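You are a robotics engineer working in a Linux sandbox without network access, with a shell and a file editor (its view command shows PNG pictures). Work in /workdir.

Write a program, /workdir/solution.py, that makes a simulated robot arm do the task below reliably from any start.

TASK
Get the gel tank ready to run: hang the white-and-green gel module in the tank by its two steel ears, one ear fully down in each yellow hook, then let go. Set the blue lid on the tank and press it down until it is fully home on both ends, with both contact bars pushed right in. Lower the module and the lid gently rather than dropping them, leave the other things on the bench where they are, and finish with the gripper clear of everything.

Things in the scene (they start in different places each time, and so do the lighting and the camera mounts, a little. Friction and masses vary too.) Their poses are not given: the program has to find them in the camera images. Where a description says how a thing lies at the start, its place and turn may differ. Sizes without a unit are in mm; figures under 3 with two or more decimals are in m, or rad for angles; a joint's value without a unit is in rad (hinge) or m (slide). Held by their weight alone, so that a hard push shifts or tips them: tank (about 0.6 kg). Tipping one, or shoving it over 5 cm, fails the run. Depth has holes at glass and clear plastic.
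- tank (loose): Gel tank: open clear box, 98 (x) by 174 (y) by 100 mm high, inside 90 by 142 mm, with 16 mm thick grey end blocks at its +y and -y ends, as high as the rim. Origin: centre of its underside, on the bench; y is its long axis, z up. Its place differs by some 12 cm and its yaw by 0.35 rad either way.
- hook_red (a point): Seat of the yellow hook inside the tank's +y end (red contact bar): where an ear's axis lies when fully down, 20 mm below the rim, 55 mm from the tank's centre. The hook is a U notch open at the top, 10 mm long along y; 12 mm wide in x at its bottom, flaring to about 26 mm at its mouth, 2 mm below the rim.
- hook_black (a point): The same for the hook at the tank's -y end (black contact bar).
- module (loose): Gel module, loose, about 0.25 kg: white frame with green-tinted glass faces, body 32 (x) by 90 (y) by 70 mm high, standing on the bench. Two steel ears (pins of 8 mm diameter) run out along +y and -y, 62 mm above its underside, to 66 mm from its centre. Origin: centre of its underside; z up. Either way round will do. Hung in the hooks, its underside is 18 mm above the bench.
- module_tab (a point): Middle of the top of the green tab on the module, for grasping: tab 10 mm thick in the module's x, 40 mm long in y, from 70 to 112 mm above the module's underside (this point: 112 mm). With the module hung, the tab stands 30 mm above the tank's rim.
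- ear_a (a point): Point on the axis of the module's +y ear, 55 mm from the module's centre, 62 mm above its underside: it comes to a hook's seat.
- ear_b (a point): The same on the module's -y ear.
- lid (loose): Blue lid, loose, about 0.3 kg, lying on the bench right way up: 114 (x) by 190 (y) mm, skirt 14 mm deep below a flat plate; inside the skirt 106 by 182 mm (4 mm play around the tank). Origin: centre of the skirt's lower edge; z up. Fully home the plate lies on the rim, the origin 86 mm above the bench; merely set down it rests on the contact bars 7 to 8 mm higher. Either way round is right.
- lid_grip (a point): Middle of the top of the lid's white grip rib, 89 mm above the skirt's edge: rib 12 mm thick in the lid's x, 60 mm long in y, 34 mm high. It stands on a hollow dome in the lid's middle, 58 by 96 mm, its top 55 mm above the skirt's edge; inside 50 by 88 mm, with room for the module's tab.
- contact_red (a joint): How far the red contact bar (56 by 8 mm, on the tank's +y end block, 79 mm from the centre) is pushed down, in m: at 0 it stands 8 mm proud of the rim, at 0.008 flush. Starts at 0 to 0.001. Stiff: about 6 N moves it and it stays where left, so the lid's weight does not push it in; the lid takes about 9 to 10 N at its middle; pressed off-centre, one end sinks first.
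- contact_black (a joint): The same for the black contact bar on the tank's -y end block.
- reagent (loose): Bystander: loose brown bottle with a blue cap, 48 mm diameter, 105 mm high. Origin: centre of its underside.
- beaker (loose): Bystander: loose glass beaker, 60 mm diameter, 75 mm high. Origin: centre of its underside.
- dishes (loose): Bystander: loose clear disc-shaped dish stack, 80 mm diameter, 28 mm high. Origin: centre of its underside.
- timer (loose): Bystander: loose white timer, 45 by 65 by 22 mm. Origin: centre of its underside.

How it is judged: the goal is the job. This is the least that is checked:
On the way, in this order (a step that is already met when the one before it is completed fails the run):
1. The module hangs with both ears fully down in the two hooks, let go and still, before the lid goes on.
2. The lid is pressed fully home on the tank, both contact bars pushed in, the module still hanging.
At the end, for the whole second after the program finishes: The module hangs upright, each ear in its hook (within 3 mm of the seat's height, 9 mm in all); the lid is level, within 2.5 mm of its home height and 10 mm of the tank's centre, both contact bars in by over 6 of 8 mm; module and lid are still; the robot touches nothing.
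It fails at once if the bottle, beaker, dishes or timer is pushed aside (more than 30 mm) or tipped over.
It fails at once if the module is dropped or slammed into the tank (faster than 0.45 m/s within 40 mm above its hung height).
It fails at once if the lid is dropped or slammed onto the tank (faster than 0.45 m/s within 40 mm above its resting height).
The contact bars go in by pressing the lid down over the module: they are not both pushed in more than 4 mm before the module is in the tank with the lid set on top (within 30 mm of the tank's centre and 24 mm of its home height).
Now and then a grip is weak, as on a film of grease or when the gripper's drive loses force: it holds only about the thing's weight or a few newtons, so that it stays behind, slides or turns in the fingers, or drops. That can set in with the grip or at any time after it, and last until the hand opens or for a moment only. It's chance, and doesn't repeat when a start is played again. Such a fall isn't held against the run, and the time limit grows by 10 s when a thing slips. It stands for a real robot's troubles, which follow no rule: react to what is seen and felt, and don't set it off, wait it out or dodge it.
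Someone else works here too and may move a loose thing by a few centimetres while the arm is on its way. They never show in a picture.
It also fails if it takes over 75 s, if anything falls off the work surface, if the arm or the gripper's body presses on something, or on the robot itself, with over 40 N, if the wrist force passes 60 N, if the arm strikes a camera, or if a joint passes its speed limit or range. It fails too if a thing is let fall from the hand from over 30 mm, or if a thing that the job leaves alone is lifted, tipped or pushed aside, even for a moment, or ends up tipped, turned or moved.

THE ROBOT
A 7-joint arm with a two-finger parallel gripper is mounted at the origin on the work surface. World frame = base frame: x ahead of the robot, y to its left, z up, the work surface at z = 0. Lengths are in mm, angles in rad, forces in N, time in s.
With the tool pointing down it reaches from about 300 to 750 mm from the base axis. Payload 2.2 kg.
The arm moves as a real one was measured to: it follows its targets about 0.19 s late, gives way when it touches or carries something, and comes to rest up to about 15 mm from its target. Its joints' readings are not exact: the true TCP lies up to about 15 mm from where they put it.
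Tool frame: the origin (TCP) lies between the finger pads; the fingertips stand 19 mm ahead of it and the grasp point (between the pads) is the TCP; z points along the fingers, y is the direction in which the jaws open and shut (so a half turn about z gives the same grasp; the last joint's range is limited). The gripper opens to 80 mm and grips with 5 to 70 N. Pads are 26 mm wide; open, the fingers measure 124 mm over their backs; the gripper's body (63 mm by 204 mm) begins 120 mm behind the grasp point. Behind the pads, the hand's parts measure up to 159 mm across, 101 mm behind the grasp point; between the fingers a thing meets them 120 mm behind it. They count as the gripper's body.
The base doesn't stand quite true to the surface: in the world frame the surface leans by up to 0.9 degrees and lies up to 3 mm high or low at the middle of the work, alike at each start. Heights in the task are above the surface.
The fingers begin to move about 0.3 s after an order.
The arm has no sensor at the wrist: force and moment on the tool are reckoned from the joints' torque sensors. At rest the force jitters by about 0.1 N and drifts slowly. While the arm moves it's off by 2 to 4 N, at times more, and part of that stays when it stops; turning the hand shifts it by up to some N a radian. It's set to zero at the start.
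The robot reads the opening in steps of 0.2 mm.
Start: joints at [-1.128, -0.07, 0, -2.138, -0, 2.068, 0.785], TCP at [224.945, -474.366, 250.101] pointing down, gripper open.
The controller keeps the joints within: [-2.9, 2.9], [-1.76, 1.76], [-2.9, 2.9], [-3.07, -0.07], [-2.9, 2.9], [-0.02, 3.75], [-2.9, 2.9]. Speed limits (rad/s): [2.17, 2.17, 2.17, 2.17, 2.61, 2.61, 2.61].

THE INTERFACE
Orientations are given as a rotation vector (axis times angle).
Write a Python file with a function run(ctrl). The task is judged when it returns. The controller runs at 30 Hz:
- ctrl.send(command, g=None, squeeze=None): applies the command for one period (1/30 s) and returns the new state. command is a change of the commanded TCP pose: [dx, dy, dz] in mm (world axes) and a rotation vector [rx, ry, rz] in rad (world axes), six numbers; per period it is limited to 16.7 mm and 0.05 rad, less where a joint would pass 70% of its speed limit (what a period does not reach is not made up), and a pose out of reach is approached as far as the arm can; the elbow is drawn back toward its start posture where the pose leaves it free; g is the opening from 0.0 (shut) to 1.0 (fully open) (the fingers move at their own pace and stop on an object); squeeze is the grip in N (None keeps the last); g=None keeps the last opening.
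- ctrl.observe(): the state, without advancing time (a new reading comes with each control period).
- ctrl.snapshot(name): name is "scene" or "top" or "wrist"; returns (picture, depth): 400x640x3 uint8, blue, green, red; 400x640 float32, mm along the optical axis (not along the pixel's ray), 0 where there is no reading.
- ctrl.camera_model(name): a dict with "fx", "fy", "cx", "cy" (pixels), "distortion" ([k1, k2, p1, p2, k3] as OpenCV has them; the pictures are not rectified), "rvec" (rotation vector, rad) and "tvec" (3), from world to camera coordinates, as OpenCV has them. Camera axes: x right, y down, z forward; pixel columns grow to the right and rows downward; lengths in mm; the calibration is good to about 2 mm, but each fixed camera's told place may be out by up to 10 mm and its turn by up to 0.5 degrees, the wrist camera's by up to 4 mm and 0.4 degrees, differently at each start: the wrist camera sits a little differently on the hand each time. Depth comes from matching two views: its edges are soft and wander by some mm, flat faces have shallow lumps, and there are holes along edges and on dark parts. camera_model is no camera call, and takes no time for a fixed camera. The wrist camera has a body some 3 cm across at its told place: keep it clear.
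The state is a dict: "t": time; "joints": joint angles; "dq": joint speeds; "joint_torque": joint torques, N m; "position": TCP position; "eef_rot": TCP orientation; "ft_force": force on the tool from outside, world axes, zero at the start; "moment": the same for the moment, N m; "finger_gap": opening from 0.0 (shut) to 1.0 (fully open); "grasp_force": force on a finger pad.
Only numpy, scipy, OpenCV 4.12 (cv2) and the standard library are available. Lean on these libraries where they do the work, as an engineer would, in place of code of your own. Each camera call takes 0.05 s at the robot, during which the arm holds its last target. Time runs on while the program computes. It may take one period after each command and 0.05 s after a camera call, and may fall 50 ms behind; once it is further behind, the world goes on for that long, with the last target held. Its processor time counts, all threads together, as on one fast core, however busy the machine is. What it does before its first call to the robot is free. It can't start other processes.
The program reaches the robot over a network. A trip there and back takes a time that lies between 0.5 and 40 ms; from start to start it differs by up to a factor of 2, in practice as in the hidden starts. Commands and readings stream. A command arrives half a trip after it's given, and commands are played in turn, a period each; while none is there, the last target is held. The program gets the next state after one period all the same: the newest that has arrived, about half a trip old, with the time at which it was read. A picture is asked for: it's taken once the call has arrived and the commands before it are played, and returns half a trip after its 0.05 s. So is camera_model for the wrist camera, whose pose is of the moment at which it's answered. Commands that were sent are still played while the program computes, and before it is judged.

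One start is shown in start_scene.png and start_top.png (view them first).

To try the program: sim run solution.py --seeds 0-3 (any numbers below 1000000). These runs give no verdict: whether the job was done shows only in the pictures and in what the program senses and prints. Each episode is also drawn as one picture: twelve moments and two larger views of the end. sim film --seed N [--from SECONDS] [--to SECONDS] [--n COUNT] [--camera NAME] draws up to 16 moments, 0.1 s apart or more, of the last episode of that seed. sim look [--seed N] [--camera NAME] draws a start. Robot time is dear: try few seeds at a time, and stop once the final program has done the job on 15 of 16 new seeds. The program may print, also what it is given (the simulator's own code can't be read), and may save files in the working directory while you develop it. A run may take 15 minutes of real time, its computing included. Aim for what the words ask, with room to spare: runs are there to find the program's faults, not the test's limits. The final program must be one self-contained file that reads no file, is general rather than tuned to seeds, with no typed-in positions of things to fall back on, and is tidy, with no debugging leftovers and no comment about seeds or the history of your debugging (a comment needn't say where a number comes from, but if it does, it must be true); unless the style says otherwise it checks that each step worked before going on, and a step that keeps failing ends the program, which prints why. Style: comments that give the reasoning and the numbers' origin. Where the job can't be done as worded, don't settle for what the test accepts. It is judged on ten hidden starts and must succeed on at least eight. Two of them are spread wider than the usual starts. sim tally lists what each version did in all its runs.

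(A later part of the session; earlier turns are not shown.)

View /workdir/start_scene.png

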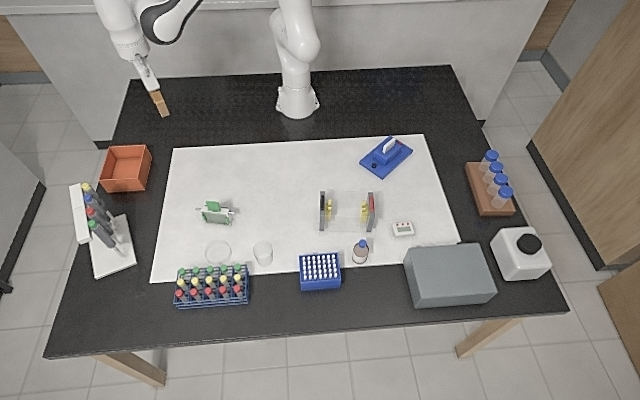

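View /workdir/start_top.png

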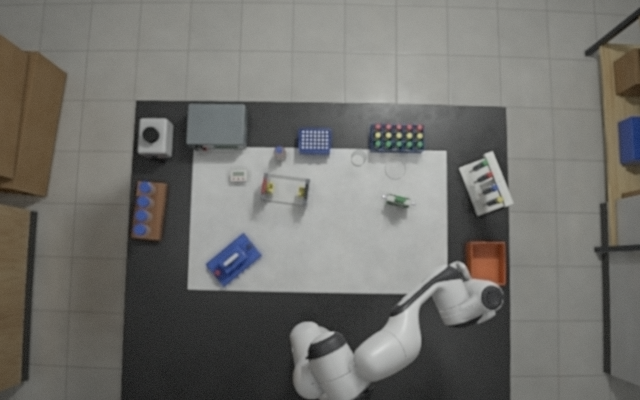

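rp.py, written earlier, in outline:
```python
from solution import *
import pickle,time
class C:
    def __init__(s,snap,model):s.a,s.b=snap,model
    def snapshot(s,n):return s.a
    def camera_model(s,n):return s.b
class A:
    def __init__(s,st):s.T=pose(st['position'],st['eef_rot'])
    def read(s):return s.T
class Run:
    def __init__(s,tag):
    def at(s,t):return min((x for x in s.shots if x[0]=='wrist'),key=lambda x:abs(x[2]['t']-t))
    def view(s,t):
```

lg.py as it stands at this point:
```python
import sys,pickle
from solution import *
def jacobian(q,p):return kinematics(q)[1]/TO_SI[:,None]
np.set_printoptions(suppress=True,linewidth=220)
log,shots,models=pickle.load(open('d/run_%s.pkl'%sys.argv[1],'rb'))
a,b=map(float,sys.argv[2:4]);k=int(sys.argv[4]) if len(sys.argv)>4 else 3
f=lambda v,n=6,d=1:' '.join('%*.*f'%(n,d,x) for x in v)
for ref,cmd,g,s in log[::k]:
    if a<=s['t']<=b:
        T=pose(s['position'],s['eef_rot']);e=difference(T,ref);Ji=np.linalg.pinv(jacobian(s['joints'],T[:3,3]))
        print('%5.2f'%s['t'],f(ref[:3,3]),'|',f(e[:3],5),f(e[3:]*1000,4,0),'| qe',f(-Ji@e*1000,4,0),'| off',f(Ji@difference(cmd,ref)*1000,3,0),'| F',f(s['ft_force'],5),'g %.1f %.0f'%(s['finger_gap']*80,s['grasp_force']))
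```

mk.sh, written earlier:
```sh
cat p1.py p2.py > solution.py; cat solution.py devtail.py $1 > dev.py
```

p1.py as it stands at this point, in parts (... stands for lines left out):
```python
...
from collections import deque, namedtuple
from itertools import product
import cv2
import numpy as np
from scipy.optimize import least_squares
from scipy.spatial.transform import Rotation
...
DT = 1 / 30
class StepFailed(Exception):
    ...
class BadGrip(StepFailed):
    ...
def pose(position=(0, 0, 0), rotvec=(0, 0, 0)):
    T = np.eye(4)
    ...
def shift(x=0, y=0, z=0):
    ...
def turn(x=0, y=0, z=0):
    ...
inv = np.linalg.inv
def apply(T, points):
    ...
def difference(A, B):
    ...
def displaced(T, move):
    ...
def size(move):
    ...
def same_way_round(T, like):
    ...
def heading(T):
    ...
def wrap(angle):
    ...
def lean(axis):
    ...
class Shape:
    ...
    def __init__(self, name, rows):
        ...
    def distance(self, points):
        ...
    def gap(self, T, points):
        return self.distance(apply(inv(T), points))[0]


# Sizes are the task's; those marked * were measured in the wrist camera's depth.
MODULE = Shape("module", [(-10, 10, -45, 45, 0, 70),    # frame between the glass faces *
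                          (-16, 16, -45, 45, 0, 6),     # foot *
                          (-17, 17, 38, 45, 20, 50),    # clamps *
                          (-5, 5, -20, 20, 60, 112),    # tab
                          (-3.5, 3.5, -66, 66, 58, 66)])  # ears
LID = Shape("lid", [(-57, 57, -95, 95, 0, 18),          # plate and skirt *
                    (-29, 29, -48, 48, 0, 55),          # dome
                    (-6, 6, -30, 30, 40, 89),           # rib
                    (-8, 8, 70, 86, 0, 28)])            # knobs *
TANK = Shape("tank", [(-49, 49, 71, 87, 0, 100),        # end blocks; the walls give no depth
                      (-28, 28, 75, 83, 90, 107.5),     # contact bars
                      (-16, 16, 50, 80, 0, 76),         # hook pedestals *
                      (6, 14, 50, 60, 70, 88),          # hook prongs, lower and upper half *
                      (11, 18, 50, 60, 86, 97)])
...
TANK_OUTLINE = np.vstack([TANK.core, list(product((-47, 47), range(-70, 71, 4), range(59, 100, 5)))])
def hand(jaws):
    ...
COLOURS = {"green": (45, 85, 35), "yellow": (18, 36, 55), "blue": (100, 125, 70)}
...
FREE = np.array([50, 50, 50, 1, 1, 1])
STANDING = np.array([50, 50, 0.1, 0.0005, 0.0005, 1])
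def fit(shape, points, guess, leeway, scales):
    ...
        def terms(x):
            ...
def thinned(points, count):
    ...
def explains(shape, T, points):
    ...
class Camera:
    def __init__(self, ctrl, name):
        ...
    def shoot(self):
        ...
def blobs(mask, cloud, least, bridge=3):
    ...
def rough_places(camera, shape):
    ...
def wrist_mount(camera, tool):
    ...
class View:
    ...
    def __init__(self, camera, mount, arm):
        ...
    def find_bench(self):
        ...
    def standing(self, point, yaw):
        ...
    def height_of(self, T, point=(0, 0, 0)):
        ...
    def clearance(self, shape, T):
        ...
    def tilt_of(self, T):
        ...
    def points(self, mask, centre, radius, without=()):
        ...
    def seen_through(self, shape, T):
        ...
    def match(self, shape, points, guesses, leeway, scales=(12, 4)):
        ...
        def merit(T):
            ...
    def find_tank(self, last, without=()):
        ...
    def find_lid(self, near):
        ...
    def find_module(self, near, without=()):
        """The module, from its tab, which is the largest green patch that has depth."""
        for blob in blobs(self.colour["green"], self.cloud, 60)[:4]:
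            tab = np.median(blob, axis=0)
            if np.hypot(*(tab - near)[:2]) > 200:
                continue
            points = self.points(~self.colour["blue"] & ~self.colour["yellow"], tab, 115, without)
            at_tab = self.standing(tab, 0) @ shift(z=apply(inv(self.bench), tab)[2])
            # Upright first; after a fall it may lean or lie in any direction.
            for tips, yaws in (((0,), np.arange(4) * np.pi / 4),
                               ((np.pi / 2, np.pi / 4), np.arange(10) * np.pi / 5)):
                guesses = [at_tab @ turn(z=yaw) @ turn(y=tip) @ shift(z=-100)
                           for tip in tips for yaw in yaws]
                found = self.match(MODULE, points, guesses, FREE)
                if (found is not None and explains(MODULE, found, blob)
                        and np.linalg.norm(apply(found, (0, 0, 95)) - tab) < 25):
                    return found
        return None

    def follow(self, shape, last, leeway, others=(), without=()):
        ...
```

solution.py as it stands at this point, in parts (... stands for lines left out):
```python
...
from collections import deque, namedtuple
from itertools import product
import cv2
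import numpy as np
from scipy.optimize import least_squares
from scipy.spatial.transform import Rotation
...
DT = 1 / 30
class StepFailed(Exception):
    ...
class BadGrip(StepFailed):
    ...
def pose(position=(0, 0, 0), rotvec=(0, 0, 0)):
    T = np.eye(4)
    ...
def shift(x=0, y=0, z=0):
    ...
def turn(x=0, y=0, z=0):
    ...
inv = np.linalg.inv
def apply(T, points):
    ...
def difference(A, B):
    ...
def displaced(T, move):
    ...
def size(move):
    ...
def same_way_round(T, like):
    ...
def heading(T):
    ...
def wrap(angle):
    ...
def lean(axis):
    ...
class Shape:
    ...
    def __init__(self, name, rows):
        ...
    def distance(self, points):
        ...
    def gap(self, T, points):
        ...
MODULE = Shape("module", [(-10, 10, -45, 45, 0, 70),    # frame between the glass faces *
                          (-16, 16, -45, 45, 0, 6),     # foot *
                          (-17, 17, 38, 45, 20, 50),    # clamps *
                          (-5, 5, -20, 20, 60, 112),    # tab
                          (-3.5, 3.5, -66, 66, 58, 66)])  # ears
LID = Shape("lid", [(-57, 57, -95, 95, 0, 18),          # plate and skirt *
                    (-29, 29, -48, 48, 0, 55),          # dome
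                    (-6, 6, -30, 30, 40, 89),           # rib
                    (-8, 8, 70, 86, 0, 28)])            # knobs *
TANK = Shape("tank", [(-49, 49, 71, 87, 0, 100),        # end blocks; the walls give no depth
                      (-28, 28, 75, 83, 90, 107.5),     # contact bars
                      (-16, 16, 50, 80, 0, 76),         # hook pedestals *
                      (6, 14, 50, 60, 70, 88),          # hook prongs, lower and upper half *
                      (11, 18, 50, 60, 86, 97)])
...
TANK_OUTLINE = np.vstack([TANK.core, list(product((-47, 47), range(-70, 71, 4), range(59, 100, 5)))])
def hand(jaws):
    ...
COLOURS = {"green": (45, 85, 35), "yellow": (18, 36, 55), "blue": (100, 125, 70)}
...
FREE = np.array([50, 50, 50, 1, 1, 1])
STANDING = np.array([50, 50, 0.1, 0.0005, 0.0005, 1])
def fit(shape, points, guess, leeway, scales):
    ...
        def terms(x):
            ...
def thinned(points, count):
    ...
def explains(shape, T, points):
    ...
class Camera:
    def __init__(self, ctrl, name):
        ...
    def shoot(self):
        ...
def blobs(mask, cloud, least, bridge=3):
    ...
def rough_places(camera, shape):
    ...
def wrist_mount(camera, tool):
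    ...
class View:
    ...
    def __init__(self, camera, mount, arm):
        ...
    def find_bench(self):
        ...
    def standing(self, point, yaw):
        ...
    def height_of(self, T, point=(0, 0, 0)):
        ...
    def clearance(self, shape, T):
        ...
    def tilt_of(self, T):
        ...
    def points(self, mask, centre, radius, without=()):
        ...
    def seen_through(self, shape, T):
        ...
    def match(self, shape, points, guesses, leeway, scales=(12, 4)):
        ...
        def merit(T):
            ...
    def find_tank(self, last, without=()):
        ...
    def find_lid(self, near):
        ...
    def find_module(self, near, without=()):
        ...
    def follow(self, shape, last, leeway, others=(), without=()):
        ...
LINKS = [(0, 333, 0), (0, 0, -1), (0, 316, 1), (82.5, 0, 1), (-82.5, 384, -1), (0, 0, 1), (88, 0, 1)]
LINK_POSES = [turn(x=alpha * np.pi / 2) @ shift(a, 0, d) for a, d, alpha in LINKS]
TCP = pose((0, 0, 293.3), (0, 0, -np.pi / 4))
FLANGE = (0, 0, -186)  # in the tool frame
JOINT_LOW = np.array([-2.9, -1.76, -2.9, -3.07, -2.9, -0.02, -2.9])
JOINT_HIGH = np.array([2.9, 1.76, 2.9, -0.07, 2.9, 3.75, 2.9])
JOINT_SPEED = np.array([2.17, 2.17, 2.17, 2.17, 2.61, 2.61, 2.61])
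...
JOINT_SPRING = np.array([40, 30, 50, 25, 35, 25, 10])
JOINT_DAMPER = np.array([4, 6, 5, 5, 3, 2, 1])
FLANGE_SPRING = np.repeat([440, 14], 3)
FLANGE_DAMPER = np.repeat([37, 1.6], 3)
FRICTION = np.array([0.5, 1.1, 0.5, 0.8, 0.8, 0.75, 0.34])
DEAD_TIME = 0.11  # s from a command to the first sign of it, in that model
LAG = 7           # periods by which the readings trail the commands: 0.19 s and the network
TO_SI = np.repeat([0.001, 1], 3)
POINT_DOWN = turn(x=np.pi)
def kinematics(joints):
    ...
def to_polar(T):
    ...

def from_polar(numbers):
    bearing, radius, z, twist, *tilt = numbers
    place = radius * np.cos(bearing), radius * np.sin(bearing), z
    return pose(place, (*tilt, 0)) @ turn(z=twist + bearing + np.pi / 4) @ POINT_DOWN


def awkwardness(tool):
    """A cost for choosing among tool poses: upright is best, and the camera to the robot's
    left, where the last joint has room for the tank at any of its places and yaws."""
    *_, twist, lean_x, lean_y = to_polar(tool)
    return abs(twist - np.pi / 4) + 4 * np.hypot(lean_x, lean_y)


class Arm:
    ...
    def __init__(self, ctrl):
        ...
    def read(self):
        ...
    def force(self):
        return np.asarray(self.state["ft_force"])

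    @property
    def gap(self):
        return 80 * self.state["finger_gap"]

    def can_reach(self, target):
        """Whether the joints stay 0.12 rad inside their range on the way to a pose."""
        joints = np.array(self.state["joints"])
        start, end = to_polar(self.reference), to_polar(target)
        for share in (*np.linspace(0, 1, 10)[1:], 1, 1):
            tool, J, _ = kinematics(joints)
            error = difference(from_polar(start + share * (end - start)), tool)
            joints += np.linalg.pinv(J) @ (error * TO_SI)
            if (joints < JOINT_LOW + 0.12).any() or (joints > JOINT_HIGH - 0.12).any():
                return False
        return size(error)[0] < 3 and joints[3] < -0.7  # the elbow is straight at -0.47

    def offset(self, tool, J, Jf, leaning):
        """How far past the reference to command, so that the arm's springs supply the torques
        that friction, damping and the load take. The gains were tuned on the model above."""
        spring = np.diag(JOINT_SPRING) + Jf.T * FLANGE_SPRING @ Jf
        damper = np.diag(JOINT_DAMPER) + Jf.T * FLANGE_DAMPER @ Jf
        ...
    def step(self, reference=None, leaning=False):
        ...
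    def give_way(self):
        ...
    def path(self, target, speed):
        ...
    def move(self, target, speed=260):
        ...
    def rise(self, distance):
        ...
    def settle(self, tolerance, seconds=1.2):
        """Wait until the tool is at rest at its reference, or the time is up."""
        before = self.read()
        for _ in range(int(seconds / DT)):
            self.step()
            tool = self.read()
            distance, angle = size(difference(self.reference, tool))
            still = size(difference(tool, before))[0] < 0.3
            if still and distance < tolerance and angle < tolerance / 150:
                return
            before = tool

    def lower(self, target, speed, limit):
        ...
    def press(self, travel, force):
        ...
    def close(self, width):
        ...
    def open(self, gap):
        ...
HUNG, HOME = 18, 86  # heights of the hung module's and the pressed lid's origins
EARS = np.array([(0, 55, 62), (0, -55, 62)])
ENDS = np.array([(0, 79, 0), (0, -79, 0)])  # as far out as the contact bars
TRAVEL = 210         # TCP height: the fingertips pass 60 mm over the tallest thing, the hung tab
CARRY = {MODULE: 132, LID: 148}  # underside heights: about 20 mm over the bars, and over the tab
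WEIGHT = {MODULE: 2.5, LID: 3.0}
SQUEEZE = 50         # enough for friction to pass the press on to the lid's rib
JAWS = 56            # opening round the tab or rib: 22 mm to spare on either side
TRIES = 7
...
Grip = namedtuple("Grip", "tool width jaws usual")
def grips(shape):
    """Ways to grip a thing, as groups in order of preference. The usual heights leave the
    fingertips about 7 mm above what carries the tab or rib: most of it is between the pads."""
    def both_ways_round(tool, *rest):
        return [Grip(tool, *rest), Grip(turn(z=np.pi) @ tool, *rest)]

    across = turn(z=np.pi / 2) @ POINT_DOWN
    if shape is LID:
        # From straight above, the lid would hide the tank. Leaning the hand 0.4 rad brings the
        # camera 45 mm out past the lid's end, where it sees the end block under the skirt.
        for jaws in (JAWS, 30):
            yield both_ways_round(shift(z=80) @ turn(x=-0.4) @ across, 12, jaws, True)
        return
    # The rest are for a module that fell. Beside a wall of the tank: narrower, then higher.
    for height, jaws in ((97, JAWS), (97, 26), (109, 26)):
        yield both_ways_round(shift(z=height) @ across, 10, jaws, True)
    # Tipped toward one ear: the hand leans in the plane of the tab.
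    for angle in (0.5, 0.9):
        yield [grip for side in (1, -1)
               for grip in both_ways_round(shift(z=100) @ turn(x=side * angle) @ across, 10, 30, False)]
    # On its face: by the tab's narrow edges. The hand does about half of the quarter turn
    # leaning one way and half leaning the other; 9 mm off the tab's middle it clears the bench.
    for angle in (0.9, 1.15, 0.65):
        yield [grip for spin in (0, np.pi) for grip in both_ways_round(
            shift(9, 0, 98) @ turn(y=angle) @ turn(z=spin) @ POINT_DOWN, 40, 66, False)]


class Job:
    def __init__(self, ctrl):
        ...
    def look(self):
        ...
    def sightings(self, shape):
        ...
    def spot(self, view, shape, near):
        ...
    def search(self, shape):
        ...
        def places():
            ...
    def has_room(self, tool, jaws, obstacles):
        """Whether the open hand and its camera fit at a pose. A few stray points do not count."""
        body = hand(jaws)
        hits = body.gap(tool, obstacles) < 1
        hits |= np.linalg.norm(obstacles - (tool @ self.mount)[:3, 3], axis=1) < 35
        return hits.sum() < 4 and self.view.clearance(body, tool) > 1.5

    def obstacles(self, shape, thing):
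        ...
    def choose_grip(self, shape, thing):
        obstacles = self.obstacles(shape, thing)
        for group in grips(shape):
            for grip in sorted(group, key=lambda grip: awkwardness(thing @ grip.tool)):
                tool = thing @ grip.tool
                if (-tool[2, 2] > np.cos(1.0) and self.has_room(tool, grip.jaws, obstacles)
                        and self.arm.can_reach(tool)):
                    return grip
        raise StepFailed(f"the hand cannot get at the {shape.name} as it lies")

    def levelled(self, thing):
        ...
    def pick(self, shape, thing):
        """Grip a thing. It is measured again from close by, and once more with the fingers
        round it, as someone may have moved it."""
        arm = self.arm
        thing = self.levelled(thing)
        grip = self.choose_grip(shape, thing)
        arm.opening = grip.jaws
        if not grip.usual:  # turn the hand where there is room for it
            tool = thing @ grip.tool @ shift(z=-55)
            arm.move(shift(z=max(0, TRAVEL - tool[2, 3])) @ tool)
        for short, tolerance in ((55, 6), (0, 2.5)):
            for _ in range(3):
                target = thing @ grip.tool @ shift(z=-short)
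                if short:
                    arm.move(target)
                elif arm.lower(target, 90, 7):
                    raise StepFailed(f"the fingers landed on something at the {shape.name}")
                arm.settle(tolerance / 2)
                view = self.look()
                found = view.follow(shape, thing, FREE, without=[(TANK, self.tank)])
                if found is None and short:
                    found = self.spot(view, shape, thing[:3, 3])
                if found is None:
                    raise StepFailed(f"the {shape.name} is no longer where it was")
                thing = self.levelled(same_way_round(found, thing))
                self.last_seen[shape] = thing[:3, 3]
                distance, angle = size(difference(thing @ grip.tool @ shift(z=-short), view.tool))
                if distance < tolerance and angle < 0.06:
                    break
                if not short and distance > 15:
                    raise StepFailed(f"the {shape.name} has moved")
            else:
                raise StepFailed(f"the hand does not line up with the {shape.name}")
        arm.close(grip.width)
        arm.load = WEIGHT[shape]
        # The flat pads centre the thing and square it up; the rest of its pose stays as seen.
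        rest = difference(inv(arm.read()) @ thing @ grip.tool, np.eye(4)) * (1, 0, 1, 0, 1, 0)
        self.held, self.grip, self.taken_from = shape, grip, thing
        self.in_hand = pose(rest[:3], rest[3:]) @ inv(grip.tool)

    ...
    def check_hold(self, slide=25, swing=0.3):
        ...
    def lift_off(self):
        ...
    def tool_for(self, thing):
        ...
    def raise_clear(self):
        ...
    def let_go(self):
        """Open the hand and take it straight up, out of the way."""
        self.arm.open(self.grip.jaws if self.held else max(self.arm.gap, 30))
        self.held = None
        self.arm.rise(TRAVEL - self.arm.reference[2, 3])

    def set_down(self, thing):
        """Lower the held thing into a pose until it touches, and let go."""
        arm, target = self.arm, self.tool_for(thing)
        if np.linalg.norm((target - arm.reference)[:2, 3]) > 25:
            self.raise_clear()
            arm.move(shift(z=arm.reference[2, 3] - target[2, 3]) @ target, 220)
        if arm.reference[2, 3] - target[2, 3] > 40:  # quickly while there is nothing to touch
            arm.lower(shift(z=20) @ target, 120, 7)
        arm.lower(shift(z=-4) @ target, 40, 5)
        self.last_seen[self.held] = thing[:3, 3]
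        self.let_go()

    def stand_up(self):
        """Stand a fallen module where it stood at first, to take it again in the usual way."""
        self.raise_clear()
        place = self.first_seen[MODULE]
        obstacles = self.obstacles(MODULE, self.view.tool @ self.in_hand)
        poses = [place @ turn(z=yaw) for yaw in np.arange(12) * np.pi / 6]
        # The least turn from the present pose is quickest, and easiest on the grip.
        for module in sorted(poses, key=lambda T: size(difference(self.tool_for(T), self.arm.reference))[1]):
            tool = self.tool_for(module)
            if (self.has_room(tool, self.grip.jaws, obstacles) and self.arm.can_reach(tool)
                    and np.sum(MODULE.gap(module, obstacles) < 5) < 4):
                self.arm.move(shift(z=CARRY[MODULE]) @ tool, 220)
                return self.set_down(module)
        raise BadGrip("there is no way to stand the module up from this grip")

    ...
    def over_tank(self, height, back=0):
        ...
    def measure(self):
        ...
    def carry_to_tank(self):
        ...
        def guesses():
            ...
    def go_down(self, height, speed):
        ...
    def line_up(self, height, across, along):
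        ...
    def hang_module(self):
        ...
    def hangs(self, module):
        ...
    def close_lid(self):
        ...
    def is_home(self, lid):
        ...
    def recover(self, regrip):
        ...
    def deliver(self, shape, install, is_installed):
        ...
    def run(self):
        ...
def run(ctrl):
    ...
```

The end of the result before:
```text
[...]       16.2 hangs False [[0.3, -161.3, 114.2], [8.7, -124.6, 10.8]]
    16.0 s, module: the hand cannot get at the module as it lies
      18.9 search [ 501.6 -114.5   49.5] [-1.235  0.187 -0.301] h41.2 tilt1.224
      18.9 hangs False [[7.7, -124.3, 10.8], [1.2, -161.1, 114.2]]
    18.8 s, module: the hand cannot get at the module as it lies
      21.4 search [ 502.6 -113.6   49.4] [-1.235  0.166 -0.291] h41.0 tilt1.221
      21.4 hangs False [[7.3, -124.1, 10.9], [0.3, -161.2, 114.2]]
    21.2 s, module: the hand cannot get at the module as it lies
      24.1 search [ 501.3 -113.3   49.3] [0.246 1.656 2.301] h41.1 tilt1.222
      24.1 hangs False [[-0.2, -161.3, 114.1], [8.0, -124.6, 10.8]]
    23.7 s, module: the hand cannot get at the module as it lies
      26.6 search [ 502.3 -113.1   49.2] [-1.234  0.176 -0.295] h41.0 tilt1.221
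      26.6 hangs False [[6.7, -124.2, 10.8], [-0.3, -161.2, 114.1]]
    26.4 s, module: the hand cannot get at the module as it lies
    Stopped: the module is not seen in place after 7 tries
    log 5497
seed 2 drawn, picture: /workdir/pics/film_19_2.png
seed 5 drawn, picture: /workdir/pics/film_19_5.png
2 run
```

```bash
cd /workdir; python3 - <<'E'
from rp import *
r=Run('5621');print([round(x[2]['t'],1) for x in r.shots if x[0]=='wrist'][:16]);o=[]
T=pose([505.1,376.7,21],[-1.385,1.088,1.328])
for t in(17,20.5,21.8,22.8):
    v=r.view(t);f=v.follow(MODULE,T,FREE);print(v.t,f[:3,3],Rotation.from_matrix(f[:3,:3]).as_rotvec(),v.tool[:3,3]);o.append(draw(v,[(MODULE,f)]))
r=Run('5497');v=r.view(13.6);o.append(draw(v,[(MODULE,v.find_module(np.array([500,-110,0])))]))
cv2.imwrite('a.png',np.vstack(o))
E
python3 lg.py 5621 17 23 6|cut -c1-160; sim film --seed 5 --from 10.8 --to 12.4 --n 8
```

View /workdir/a.png

```text
[0.9, 5.4, 7.3, 7.9, 9.3, 11.1, 14.7, 16.8, 20.0, 21.5, 22.9, 25.9, 29.1, 30.6, 32.0, 35.0]
16.7667 [504.869 376.692  20.978] [-1.385  1.088  1.328] [465.543 431.424 209.724]
20.0333 [500.648 379.629  20.617] [-1.387  1.07   1.324] [490.034 481.51   73.001]
21.5167 [500.155 380.342  20.839] [-1.386  1.072  1.329] [479.76  486.972  69.586]
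22.9083 [500.215 380.525  21.135] [-1.382  1.074  1.33 ] [468.234 487.239  62.839]
17.25  468.0  439.6  210.0 |   0.6 -11.3   0.3   82   19  -24 | qe   48   56   -2   90  -88  -78   61 | off  10  54  -5  79 -22 -47  21 | F  -2.9   0.2  -0.9 g 
17.45  471.4  461.5  210.0 |  -1.3 -28.2   3.7  193   51  -54 | qe  118  157   -8  235 -190 -191  117 | off   4  68  -6  98  -7 -43   8 | F  -2.1   0.8  -1.5 g 
17.65  474.5  486.4  210.0 |  -2.0 -32.3   7.0  259   63  -67 | qe  163  256  -28  378 -204 -297   74 | off -22  33  -3  48  29  13  -7 | F  -2.2   2.3   0.2 g 
17.85  476.0  503.9  210.0 |  -5.0 -35.3  -5.4  257   71  -77 | qe  177  338  -54  538 -177 -371  -15 | off -24  12  -0  23  24  28  -0 | F  -2.6   1.7   0.2 g 
18.05  476.2  506.6  204.0 |  -7.5 -38.2 -23.1  146   83  -86 | qe  136  307  -57  547 -123 -300  -76 | off   8  16  -7  26 -15 -24 -14 | F  -4.0   0.5  -3.5 g 
18.25  476.2  506.6  166.0 |   6.6 -22.4  20.7  153   34  -68 | qe  101  324  -51  477  -85 -248  -75 | off   7  -7  -6 -14 -15 -15 -11 | F  -2.6   2.5   1.3 g 
18.45  476.2  506.6  115.0 |   7.0 -19.0  59.8  153   28  -52 | qe   86  303  -40  344  -74 -151  -26 | off   7  -5  -6 -11 -15 -16 -11 | F  -3.2   1.7   1.5 g 
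18.65  476.2  506.6   77.0 |   9.4 -21.6  48.7  144   27  -43 | qe   84  290  -34  355  -60 -173  -14 | off   7  17  -7  28 -14 -24 -14 | F  -1.9   0.4  -0.6 g 
18.85  476.2  506.6   71.0 |  10.8 -23.7  10.1  135   28  -43 | qe   85  251  -33  388  -50 -236  -30 | off   7  22  -7  36 -13 -26 -15 | F  -2.0   2.1  -1.9 g 
19.05  476.2  506.6   71.0 |  11.3 -24.8  -1.9  130   27  -43 | qe   83  234  -31  390  -46 -252  -34 | off  10  26 -10  41 -19 -31 -19 | F  -3.5   2.0  -1.2 g 
19.25  476.2  506.6   71.0 |  11.9 -24.0   0.0  128   20  -41 | qe   76  236  -28  390  -41 -251  -38 | off  13  31 -13  45 -25 -36 -23 | F  -3.3   2.5  -1.1 g 
19.45  476.2  506.6   71.0 |  12.3 -23.8   1.4  123   12  -38 | qe   68  237  -24  390  -35 -250  -41 | off  17  36 -15  50 -32 -41 -27 | F  -2.4   2.3  -1.7 g 
19.65  476.2  506.6   71.0 |  12.9 -23.8   2.6  119    5  -36 | qe   62  237  -20  390  -29 -249  -44 | off  20  40 -18  54 -39 -46 -31 | F  -3.6   2.4  -1.5 g 
19.85  476.2  506.6   71.0 |  13.4 -24.3   2.7  112   -1  -32 | qe   55  236  -17  389  -22 -248  -46 | off  24  45 -21  59 -45 -51 -35 | F  -3.4   1.9  -1.6 g 
20.13  473.4  507.7   71.2 |  16.8 -26.5   1.4   96    1  -25 | qe   53  212  -12  354  -15 -227  -32 | off  29  23 -23  19 -53 -45 -35 | F  -3.4   2.0  -2.2 g 
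20.33  470.6  508.8   71.5 |  17.6 -27.3   0.6   85    6  -22 | qe   52  192  -10  323  -13 -206  -22 | off  31  54 -26  68 -58 -61 -43 | F  -3.0   1.2  -1.7 g 
20.53  470.6  508.8   71.5 |  14.0 -24.1   1.2   79    1  -11 | qe   39  194   -8  327   -6 -206  -26 | off  34  59 -29  72 -65 -66 -48 | F  -2.3   1.0  -2.1 g 
20.73  470.6  508.8   71.5 |  14.2 -23.8   2.4   75   -6   -8 | qe   33  194   -6  327    0 -205  -28 | off  30  62 -21  78 -52 -73 -50 | F  -3.1   1.1  -2.1 g 
20.93  470.6  508.8   71.5 |  12.8 -23.2   1.7   76   -1   -8 | qe   34  194   -8  328   -3 -205  -26 | off  40  68 -30  82 -72 -77 -55 | F  -2.7   1.7  -1.3 g 
21.13  470.6  508.8   71.5 |  12.9 -23.4   1.6   70   -2   -1 | qe   29  193   -6  327    3 -204  -23 | off  35  71 -21  88 -58 -84 -57 | F  -2.7   2.5  -1.4 g 
21.33  470.6  508.8   71.5 |  10.5 -22.3  -0.6   69    3    3 | qe   27  191   -8  328    2 -204  -21 | off  38  76 -21  93 -60 -89 -60 | F  -2.9   2.1  -1.3 g 
21.62  470.1  509.5   71.8 |   9.3 -22.4  -2.8   65    2    8 | qe   23  191   -8  337    6 -209  -21 | off  40  83 -21 102 -62 -96 -65 | F  -2.4   1.6  -0.9 g 
21.82  470.1  509.5   71.8 |   8.4 -22.2  -3.8   62    6   13 | qe   22  190   -9  337    6 -209  -17 | off  42  85 -21 102 -64 -100 -67 | F  -2.2   1.4  -0.8 g
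22.02  470.1  509.5   71.8 |   7.0 -22.2  -4.7   58    9   17 | qe   20  188   -9  337    8 -207  -13 | off  44  89 -20 107 -64 -105 -70 | F  -1.8  -0.0  -1.0 g
22.22  470.1  509.5   71.8 |   4.9 -22.5  -5.8   53   13   21 | qe   17  186  -10  337    9 -203  -11 | off  45  93 -19 111 -65 -111 -73 | F  -1.7   1.8  -0.6 g
22.42  470.1  509.5   71.8 |   2.8 -22.8  -6.8   47   17   23 | qe   14  185  -11  337    9 -199   -8 | off  47  98 -18 116 -65 -116 -76 | F  -2.2   0.8  -0.9 g
22.62  470.1  509.5   71.8 |   0.8 -22.6  -7.6   42   22   26 | qe   12  183  -12  336    9 -194   -5 | off  49 102 -17 121 -65 -122 -79 | F  -2.8   0.1  -1.7 g
22.82  470.1  509.5   71.8 |  -1.0 -22.4  -8.6   38   25   29 | qe    9  180  -13  335    9 -190   -3 | off  51 106 -16 126 -65 -127 -80 | F  -2.7   1.0  -0.5 g
picture: /workdir/pics/part_1_5.png
```

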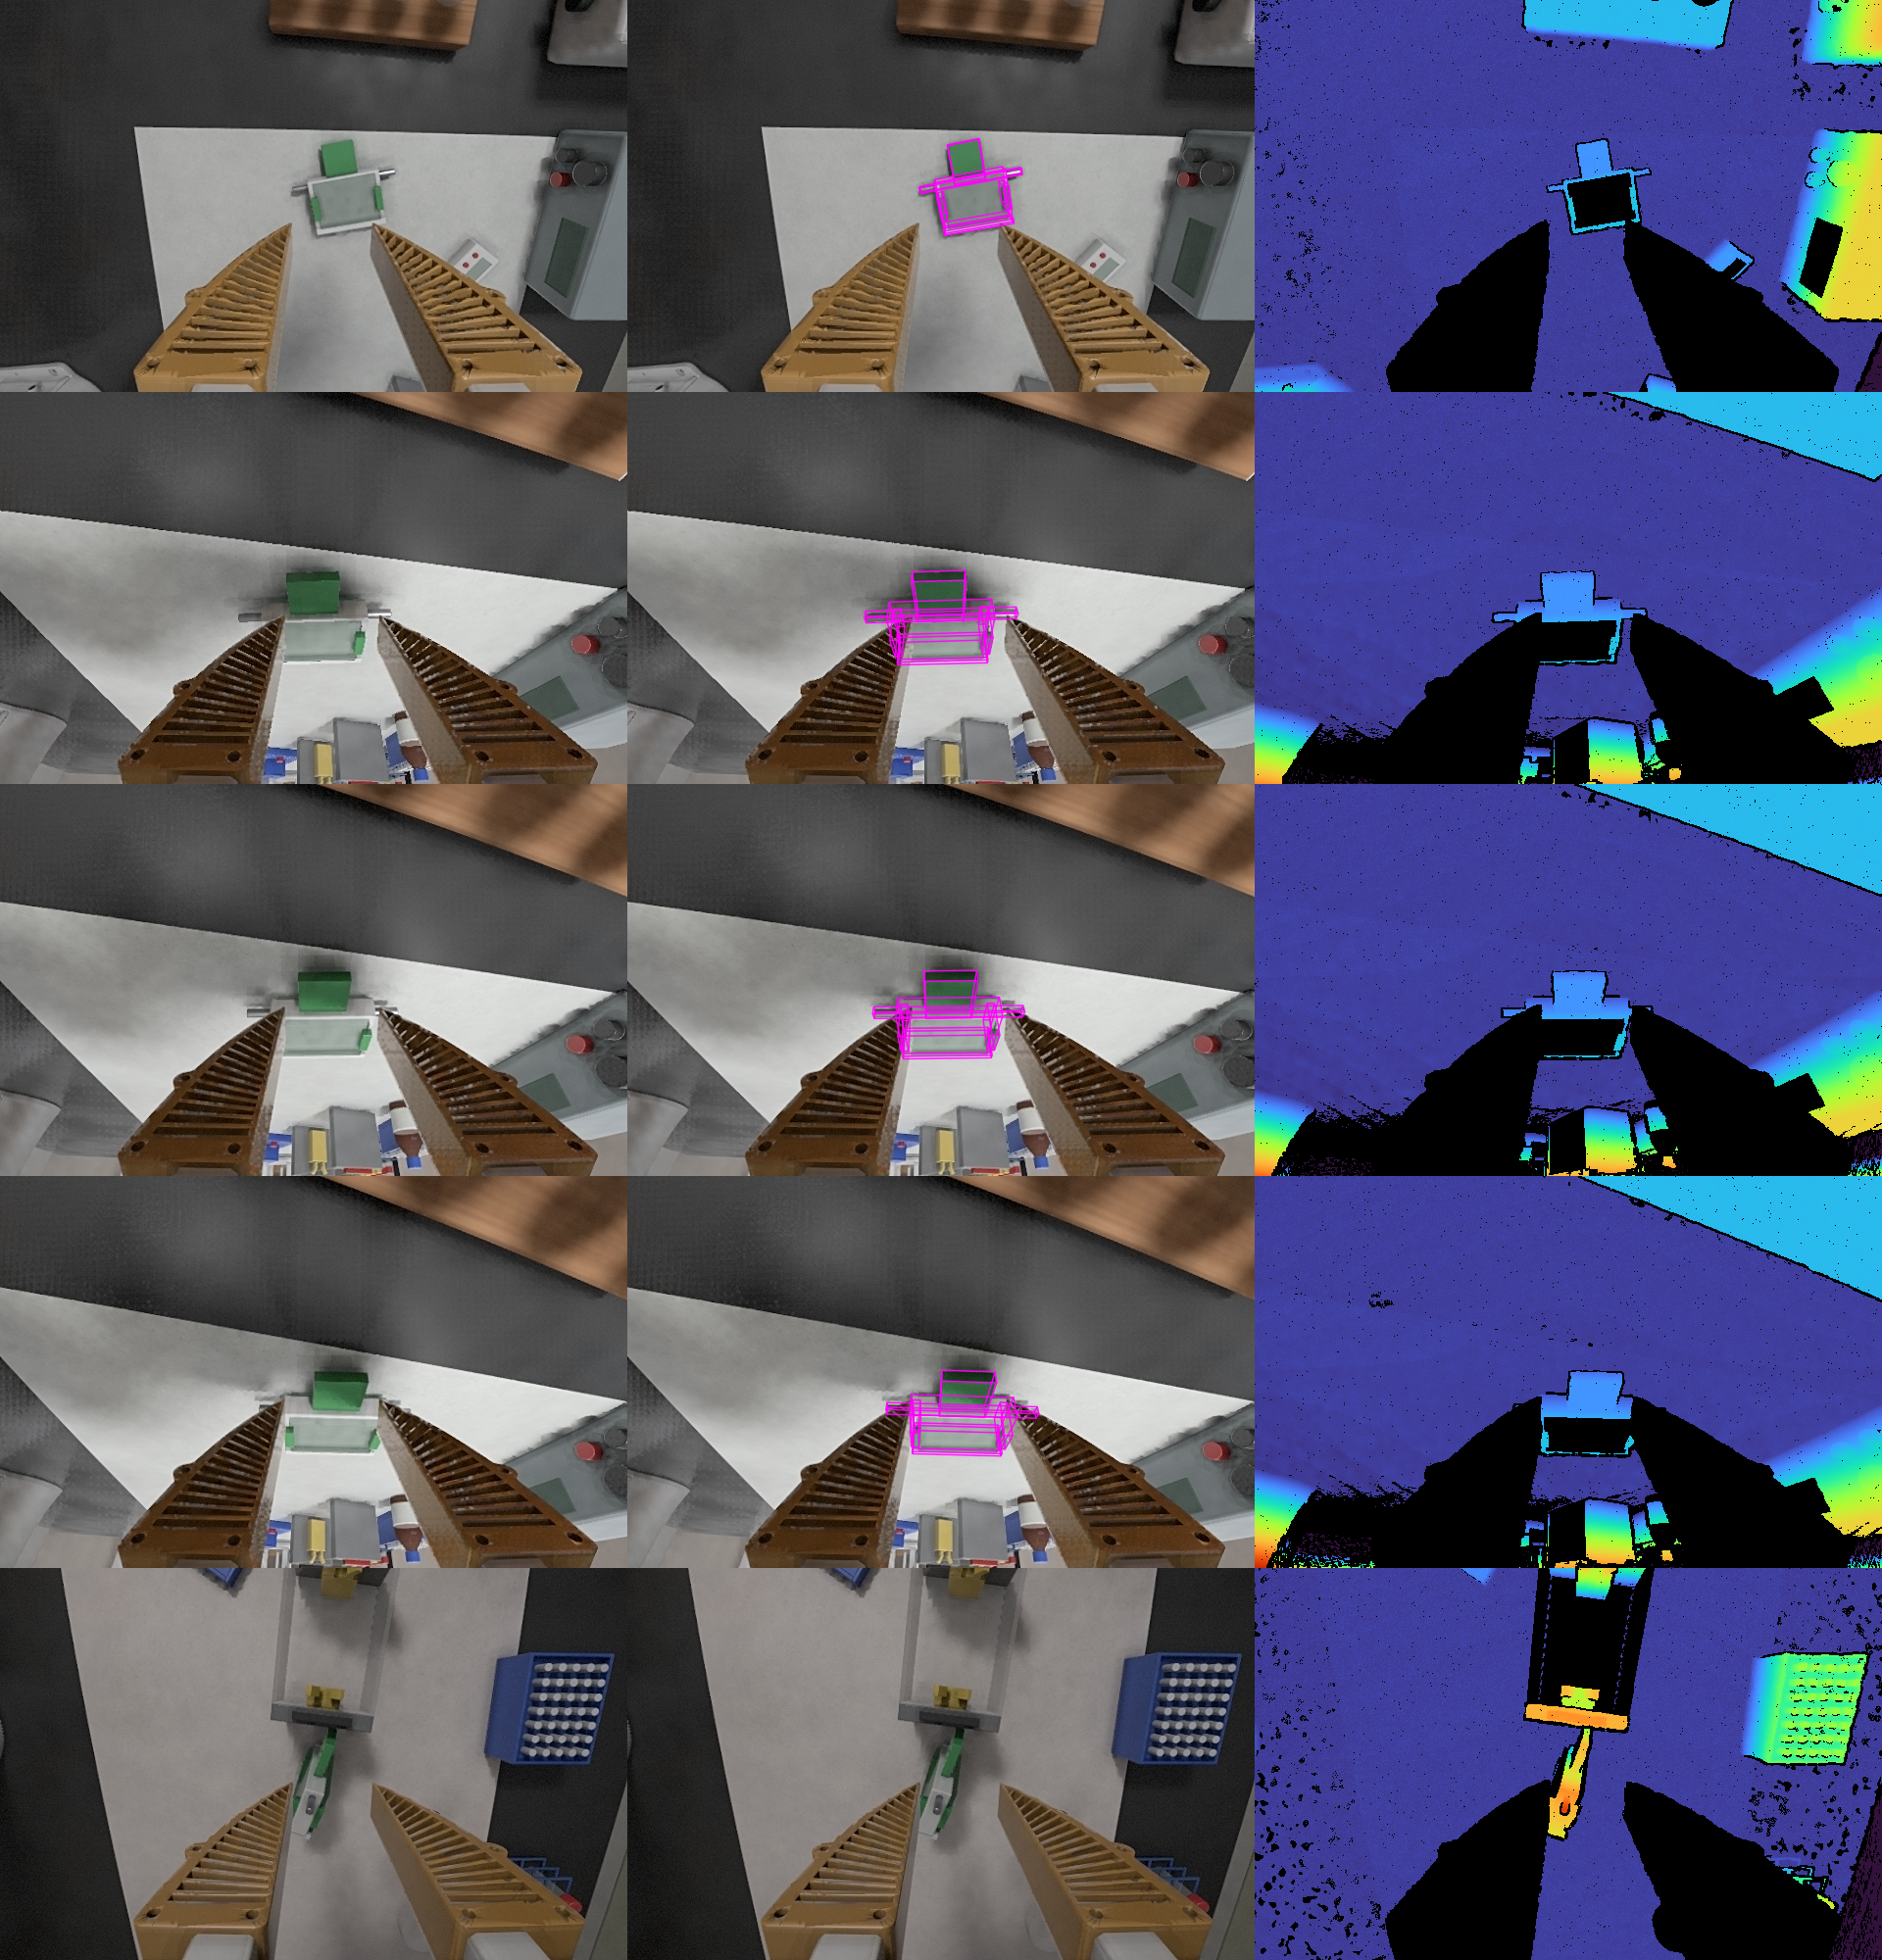

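```bash
cd /workdir; python3 - <<'E'
s=open('p2.py').read()
def rep(a,b):
    global s
    assert a in s,a
    s=s.replace(a,b)
rep('''def awkwardness(tool):''','''def upright(tool, height):
    """A tool pose moved to a height, with its lean taken out."""
    bearing, radius, _, twist, *_ = to_polar(tool)
    return from_polar([bearing, radius, height, twist, 0, 0])


def awkwardness(tool):''')
rep('''    def can_reach(self, target):
        """Whether the joints stay 0.12 rad inside their range on the way to a pose."""
        joints = np.array(self.state["joints"])
        start, end = to_polar(self.reference), to_polar(target)
        for share in (*np.linspace(0, 1, 10)[1:], 1, 1):
            tool, J, _ = kinematics(joints)
            error = difference(from_polar(start + share * (end - start)), tool)
            joints += np.linalg.pinv(J) @ (error * TO_SI)
            if (joints < JOINT_LOW + 0.12).any() or (joints > JOINT_HIGH - 0.12).any():
                return False
        return size(error)[0] < 3 and joints[3] < -0.7  # the elbow is straight at -0.47
''','''    def can_reach(self, *targets):
        """Whether the joints stay 0.12 rad inside their range on the way through some poses,
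        and the elbow 0.4 rad short of straight (-0.47), near which the arm cannot keep up."""
        joints = np.array(self.state["joints"])
        stops = [to_polar(T) for T in (self.reference, *targets)]
        for start, end in zip(stops, stops[1:]):
            for share in (*np.linspace(0, 1, 9)[1:], 1):
                tool, J, _ = kinematics(joints)
                error = difference(from_polar(start + share * (end - start)), tool)
                joints += np.linalg.pinv(J) @ (error * TO_SI)
                if (np.minimum(joints - JOINT_LOW, JOINT_HIGH - joints) < 0.12).any() or joints[3] > -0.87:
                    return False
        return True
''')
rep('''        for _ in range(int(seconds / DT)):
            self.step()
            tool = self.read()
            distance, angle = size(difference(self.reference, tool))
            still = size(difference(tool, before))[0] < 0.3
            if still and distance < tolerance and angle < tolerance / 150:
                return
''','''        for period in range(int(seconds / DT)):
            self.step()
            tool = self.read()
            error = difference(self.reference, tool)
            distance, angle = size(error)
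            still = size(difference(tool, before))[0] < 0.3
            if still and distance < tolerance and angle < tolerance / 150:
                return
            if period == 2 * LAG and (distance > 12 or angle > 0.06):
                # More than friction explains: the controller cut some commands short, near
                # the end of the arm's reach, and its target is not where it is thought to be.
                self.command = displaced(self.command, -error)
''')
rep('''    for angle in (0.5, 0.9):
        yield [grip for side in (1, -1)
               for grip in both_ways_round(shift(z=100) @ turn(x=side * angle) @ across, 10, 30, False)]
''','''    for angle, height in ((0.5, 100), (0.9, 98), (1.3, 98), (1.3, 88)):
        yield [grip for side in (1, -1) for grip in both_ways_round(
            shift(z=height) @ turn(x=side * angle) @ across, 10, 30, False)]
''')
rep('''                if (-tool[2, 2] > np.cos(1.0) and self.has_room(tool, grip.jaws, obstacles)
                        and self.arm.can_reach(tool)):
''','''                lifted = shift(z=140) @ tool if grip.usual else upright(tool, TRAVEL + 30)
                if (-tool[2, 2] > np.cos(0.95) and self.has_room(tool, grip.jaws, obstacles)
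                        and self.arm.can_reach(tool @ shift(z=-55), tool, lifted)):
''')
rep('''        if not grip.usual:  # turn the hand where there is room for it
            tool = thing @ grip.tool @ shift(z=-55)
            arm.move(shift(z=max(0, TRAVEL - tool[2, 3])) @ tool)
''','''        if self.view.tilt_of(thing) > 0.05:  # it fell, maybe close to something: turn up here first
            arm.move(upright(thing @ grip.tool @ shift(z=-55), TRAVEL))
''')
rep('''        self.arm.rise(TRAVEL - self.arm.reference[2, 3])
''','''        tool = self.arm.reference
        self.arm.move(upright(tool, max(TRAVEL, tool[2, 3] + 30)))
''')
rep('''        self.raise_clear()
        place = self.first_seen[MODULE]
        obstacles = self.obstacles(MODULE, self.view.tool @ self.in_hand)
''','''        obstacles = self.obstacles(MODULE, self.view.tool @ self.in_hand)
        self.arm.rise(30)
        self.arm.move(upright(self.arm.reference, TRAVEL + 30))
        place = self.first_seen[MODULE]
''')
rep('''            if (self.has_room(tool, self.grip.jaws, obstacles) and self.arm.can_reach(tool)
                    and np.sum(MODULE.gap(module, obstacles) < 5) < 4):
                self.arm.move(shift(z=CARRY[MODULE]) @ tool, 220)
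''','''            above = shift(z=CARRY[MODULE]) @ tool
            if (self.has_room(tool, self.grip.jaws, obstacles) and self.arm.can_reach(above, tool)
                    and np.sum(MODULE.gap(module, obstacles) < 5) < 4):
                self.arm.move(above, 220)
''')
open('p2.py','w').write(s)
s=open('p1.py').read()
rep("np.arange(4) * np.pi / 4","np.arange(6) * np.pi / 6")
open('p1.py','w').write(s)
E
sh mk.sh h.py; cat > t3.py <<'E'
from rp import *
for tag,t in(('5621',16.8),('5621',25.9),('5621',44),('5497',13.5),('5497',16)):
    r=Run(tag);sc=[x for x in r.shots if x[0]=='scene'];cam=Camera(C(sc[0][1],r.models['scene']),'scene')
    x,y,yaw=rough_places(cam,TANK)[0];j=Job.__new__(Job);j.tank=pose((x,y,0),(0,0,yaw));j.mount=r.mount
    j.view=v=r.view(t);a=Arm.__new__(Arm);a.state=r.at(t)[2];a.reference=v.tool;j.arm=a
    T=j.spot(v,MODULE,v.tool[:3,3]+(0,50,0));print(tag,t,T[:3,3],v.tilt_of(T));ob=j.obstacles(MODULE,T)
    for gr in grips(MODULE):
        for g in gr:
            tool=T@g.tool
            if -tool[2,2]>np.cos(.95):print('   ',g.tool[:3,3],g[1:],to_polar(tool)[3:].round(2),'hits',(hand(g.jaws).gap(tool,ob)<1).sum(),'clr %.1f'%v.clearance(hand(g.jaws),tool),j.has_room(tool,g.jaws,ob),a.can_reach(tool@shift(z=-55),tool,upright(tool,240)))
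E
python3 t3.py
```

```text
5621 16.8 [508.005 377.353  21.016] 1.569696750491997
    [ 9.  0. 98.] (40, 66, False) [-2.93 -0.67 -0.17] hits 0 clr 1.7 True False
    [ 9.  0. 98.] (40, 66, False) [ 0.21 -0.67 -0.17] hits 0 clr 1.7 True False
    [ 9.  0. 98.] (40, 66, False) [-2.93 -0.42 -0.12] hits 0 clr 2.1 True False
    [ 9.  0. 98.] (40, 66, False) [ 0.21 -0.42 -0.12] hits 0 clr 2.1 True True
    [ 9.  0. 98.] (40, 66, False) [-2.94 -0.91 -0.21] hits 0 clr 2.8 True False
    [ 9.  0. 98.] (40, 66, False) [ 0.21 -0.91 -0.21] hits 0 clr 2.8 False False
5621 25.9 [503.742 376.907  18.337] 1.5722423206398675
    [-9.  0. 98.] (40, 66, False) [-2.92 -0.67 -0.17] hits 0 clr 1.7 True False
    [-9.  0. 98.] (40, 66, False) [ 0.22 -0.67 -0.17] hits 0 clr 1.7 True False
    [-9.  0. 98.] (40, 66, False) [-2.92 -0.43 -0.12] hits 0 clr 2.0 True False
    [-9.  0. 98.] (40, 66, False) [ 0.22 -0.43 -0.12] hits 0 clr 2.0 True True
    [-9.  0. 98.] (40, 66, False) [-2.92 -0.92 -0.22] hits 0 clr 2.8 True False
    [-9.  0. 98.] (40, 66, False) [ 0.22 -0.92 -0.22] hits 0 clr 2.8 True False
5621 44 [498.092 373.466  22.6  ] 1.6225184295172224
    [-9.  0. 98.] (40, 66, False) [-2.98 -0.73 -0.16] hits 0 clr 0.6 False False
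    [-9.  0. 98.] (40, 66, False) [ 0.16 -0.73 -0.16] hits 0 clr 0.6 False False
    [-9.  0. 98.] (40, 66, False) [-2.98 -0.48 -0.12] hits 0 clr 0.6 False False
    [-9.  0. 98.] (40, 66, False) [ 0.17 -0.48 -0.12] hits 0 clr 0.6 False True
5497 13.5 [ 501.828 -111.265   49.96 ] 1.225306743066332
    [  0.   0. 100.] (10, 30, False) [ 0.49 -0.71  0.22] hits 171 clr 52.1 False True
    [  0.   0. 100.] (10, 30, False) [-2.65 -0.71  0.22] hits 171 clr 52.1 False False
    [ 0.  0. 98.] (10, 30, False) [ 0.5  -0.33  0.09] hits 31 clr 52.1 False True
    [ 0.  0. 98.] (10, 30, False) [-2.65 -0.33  0.09] hits 31 clr 52.1 False False
    [ 0.  0. 98.] (10, 30, False) [ 0.5   0.05 -0.04] hits 0 clr 54.3 True True
    [ 0.  0. 98.] (10, 30, False) [-2.64  0.05 -0.04] hits 0 clr 54.3 True True
    [ 0.  0. 88.] (10, 30, False) [ 0.52  0.05 -0.04] hits 0 clr 50.9 True True
    [ 0.  0. 88.] (10, 30, False) [-2.62  0.05 -0.04] hits 0 clr 50.9 True True
5497 16 [ 501.658 -113.233   49.185] 1.2214676733151102
    [  0.   0. 100.] (10, 30, False) [ 0.47 -0.71  0.22] hits 188 clr 52.2 False True
    [  0.   0. 100.] (10, 30, False) [-2.67 -0.71  0.22] hits 188 clr 52.2 False False
    [ 0.  0. 98.] (10, 30, False) [ 0.48 -0.33  0.08] hits 58 clr 52.2 False True
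    [ 0.  0. 98.] (10, 30, False) [-2.66 -0.33  0.08] hits 58 clr 52.2 False False
    [ 0.  0. 98.] (10, 30, False) [ 0.49  0.04 -0.05] hits 0 clr 54.4 True True
    [ 0.  0. 98.] (10, 30, False) [-2.65  0.04 -0.05] hits 0 clr 54.4 True True
    [ 0.  0. 88.] (10, 30, False) [ 0.51  0.04 -0.05] hits 0 clr 51.0 True True
    [ 0.  0. 88.] (10, 30, False) [-2.63  0.04 -0.05] hits 0 clr 51.0 True True
```

```bash
cd /workdir; sed -i 's/shift(9, 0, 98)/shift(11, 0, 98)/; s/9 mm off the tab/11 mm off the tab/; s/clearance(body, tool) > 1.5/clearance(body, tool) > 1/' p2.py; sed -i 's/(-17, 17, 38, 45, 20, 50)/(-16, 16, 38, 45, 20, 50)/' p1.py; sh mk.sh h.py; sim run dev.py --seeds 2,5,9 | grep -v -e 'hangs False' -e 'is_home False' | cut -c1-150
```

```text
seed 2: ran (35.96 s, 6.71 s of it while the program computed)
  peaks (forces smoothed over 0.04 s; joint_speed as a share of its limit): {'wrist_N': 4.64, 'joint_speed': 0.43}; upsets: ['module was moved 19 mm a
  printed:
      4.8 search [498.5 394.5   3.4] [-0.048  0.005  2.728] h-0.3 tilt0.002
      4.8 choose_grip [ 0.  0. 97.] [ 2.221 -2.221 -0.   ] (10, 56, True)
      9.0 pick gap 7.8 [0.  0.1 0.5] [-0.001  0.     0.   ]
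    TEST DROP 10.8333
    11.8 s, module: the load fell out of the fingers
      15.7 search [473.2 212.3  20.5] [ 1.886  0.578 -1.835] h16.0 tilt1.577
    15.5 s, module: the hand cannot get at the module as it lies
      17.4 search [474.  217.4  22.6] [ 1.881  0.602 -1.774] h18.3 tilt1.600
    17.2 s, module: the hand cannot get at the module as it lies
    22.4 s, module: the module is nowhere to be seen
    26.3 s, module: the module is nowhere to be seen
      28.8 search [474.6 215.1  24.9] [ 1.917  0.579 -1.772] h20.1 tilt1.620
    28.6 s, module: the hand cannot get at the module as it lies
      34.2 search [474.5 216.   24.3] [ 1.92   0.589 -1.764] h20.8 tilt1.627
    34.1 s, module: the hand cannot get at the module as it lies
    Stopped: the module is not seen in place after 7 tries
    log 5621
seed 5: ran (42.08 s, 1.11 s of it while the program computed)
  peaks (forces smoothed over 0.04 s; joint_speed as a share of its limit): {'wrist_N': 19.48, 'joint_speed': 0.49}
  printed:
      3.8 search [ 406.9 -257.7    6.5] [-0.015  0.031  2.61 ] h-0.8 tilt0.008
      3.8 choose_grip [ 0.  0. 97.] [ 2.221 -2.221 -0.   ] (10, 56, True)
      8.2 pick gap 7.8 [0.  1.2 0.1] [-0.  0.  0.]
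    TEST DROP 10.0417
    11.0 s, module: the load fell out of the fingers
      13.1 search [511.6 -80.9   7.6] [-0.02   0.032  2.855] h-0.9 tilt0.010
      13.1 choose_grip [ 0.  0. 97.] [ 2.221 -2.221 -0.   ] (10, 56, True)
      16.2 pick gap 7.8 [-0.  -1.9 -0.4] [-0.002  0.     0.   ]
      19.0 measure [  0.9  -2.  129.2] [0.002 0.001 0.024] hand [-0.4 -1.9 -0.5] [ 0.002 -0.     0.   ]
      20.3 measure [ -2.4   1.5 111.8] [-0.003 -0.001  0.002] hand [-0.2 -2.2 -0.5] [-0.001 -0.     0.   ]
      21.6 measure [-0.1  1.3 46.5] [ 0.007 -0.    -0.018] hand [-0.4 -1.7 -0.4] [ 0.003 -0.    -0.   ]
      22.9 measure [-1.7  2.1 17.5] [ 0.003  0.003 -0.005] hand [-0.3 -1.7 -0.5] [ 0.003 -0.001 -0.   ]
      25.4 search [536.2  82.2  23.2] [-0.016 -0.003 -0.169] h17.1 tilt0.021
      25.4 hangs True [[2.0, 52.8, 79.4], [1.1, -57.2, 79.0]]
      26.8 search [432.6 266.    3.4] [-0.037  0.006  2.524] h-0.6 tilt0.002
      26.8 choose_grip [ 0.  0. 80.] [-2.002  2.002  0.406] (12, 56, True)
      30.8 pick gap 9.9 [-0.  -0.3  0.2] [-0.002  0.     0.   ]
      33.7 measure [  0.8   2.9 146. ] [ 0.008 -0.01  -0.025] hand [-0.2 -0.4  0.1] [-0.003 -0.001 -0.   ]
      34.9 measure [  1.   -0.3 107.6] [0.002 0.001 0.005] hand [-0.3 -0.4  0.1] [-0.003 -0.001 -0.   ]
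      35.9 measure [-1.2  0.5 93.1] [-0.    -0.    -0.002] hand [-0.1 -0.4  0.1] [-0.004 -0.    -0.001]
      40.7 search [535.7  86.1  90.9] [-0.036  0.031  3.004] h85.1 tilt0.001
      40.7 is_home True [85.1, 85.2]
    Done: the module was seen hanging, and the lid is seen home at both ends.
    log 5497
seed 9: ran (84.93 s, 5.88 s of it while the program computed)
  peaks (forces smoothed over 0.04 s; joint_speed as a share of its limit): {'wrist_N': 4.81, 'joint_speed': 0.71}; upsets: ['module was moved 22 mm a
  printed:
      4.1 search [ 413.9 -341.2    7.5] [-0.028 -0.01   0.371] h-0.5 tilt0.009
      4.1 choose_grip [ 0.  0. 97.] [2.221 2.221 0.   ] (10, 56, True)
      8.2 pick gap 7.8 [-0.  -0.2  0.1] [ 0.001 -0.     0.   ]
    TEST DROP 10.0
    10.9 s, module: the load fell out of the fingers
      17.1 search [ 524.7 -162.9   23.4] [-1.379  1.123  1.323] h15.7 tilt1.573
      17.1 choose_grip [-11.   0.  98.] [ 2.829 -0.     1.366] (40, 66, False)
    23.2 s, module: the fingers closed to 35 mm, not 40 mm
      28.8 search [ 528.4 -178.9   24.1] [-1.526  1.013  1.467] h16.2 tilt1.577
      28.8 choose_grip [-11.   0.  98.] [ 2.829 -0.     1.366] (40, 66, False)
    37.1 s, module: the fingers closed to 35 mm, not 40 mm
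      43.3 search [ 476.5 -252.3   27.9] [ 1.884  0.642 -1.779] h21.3 tilt1.633
      43.3 choose_grip [-11.   0.  98.] [0.    2.242 0.   ] (40, 66, False)
    50.3 s, module: the fingers closed to 34 mm, not 40 mm
      52.7 search [ 363.4 -243.6   26. ] [ 0.595 -1.526  0.564] h20.2 tilt1.621
      52.7 choose_grip [11.  0. 98.] [ 2.829  0.    -1.366] (40, 66, False)
    58.9 s, module: the fingers closed to 34 mm, not 40 mm
      63.4 search [ 237.6 -268.4   25.4] [ 2.112  0.246 -2.002] h21.3 tilt1.630
      63.4 choose_grip [-11.   0.  98.] [ 2.829 -0.     1.366] (40, 66, False)
    74.8 s, module: the fingers closed to 35 mm, not 40 mm
      83.0 search [ 108.5 -266.2   20.8] [-1.972  0.497  1.962] h16.1 tilt1.572
    82.7 s, module: the hand cannot get at the module as it lies
    Stopped: the module is not seen in place after 7 tries
    log 8318
seed 2 drawn, picture: /workdir/pics/film_22_2.png
seed 5 drawn, picture: /workdir/pics/film_22_5.png
seed 9 drawn, picture: /workdir/pics/film_22_9.png
3 run
```

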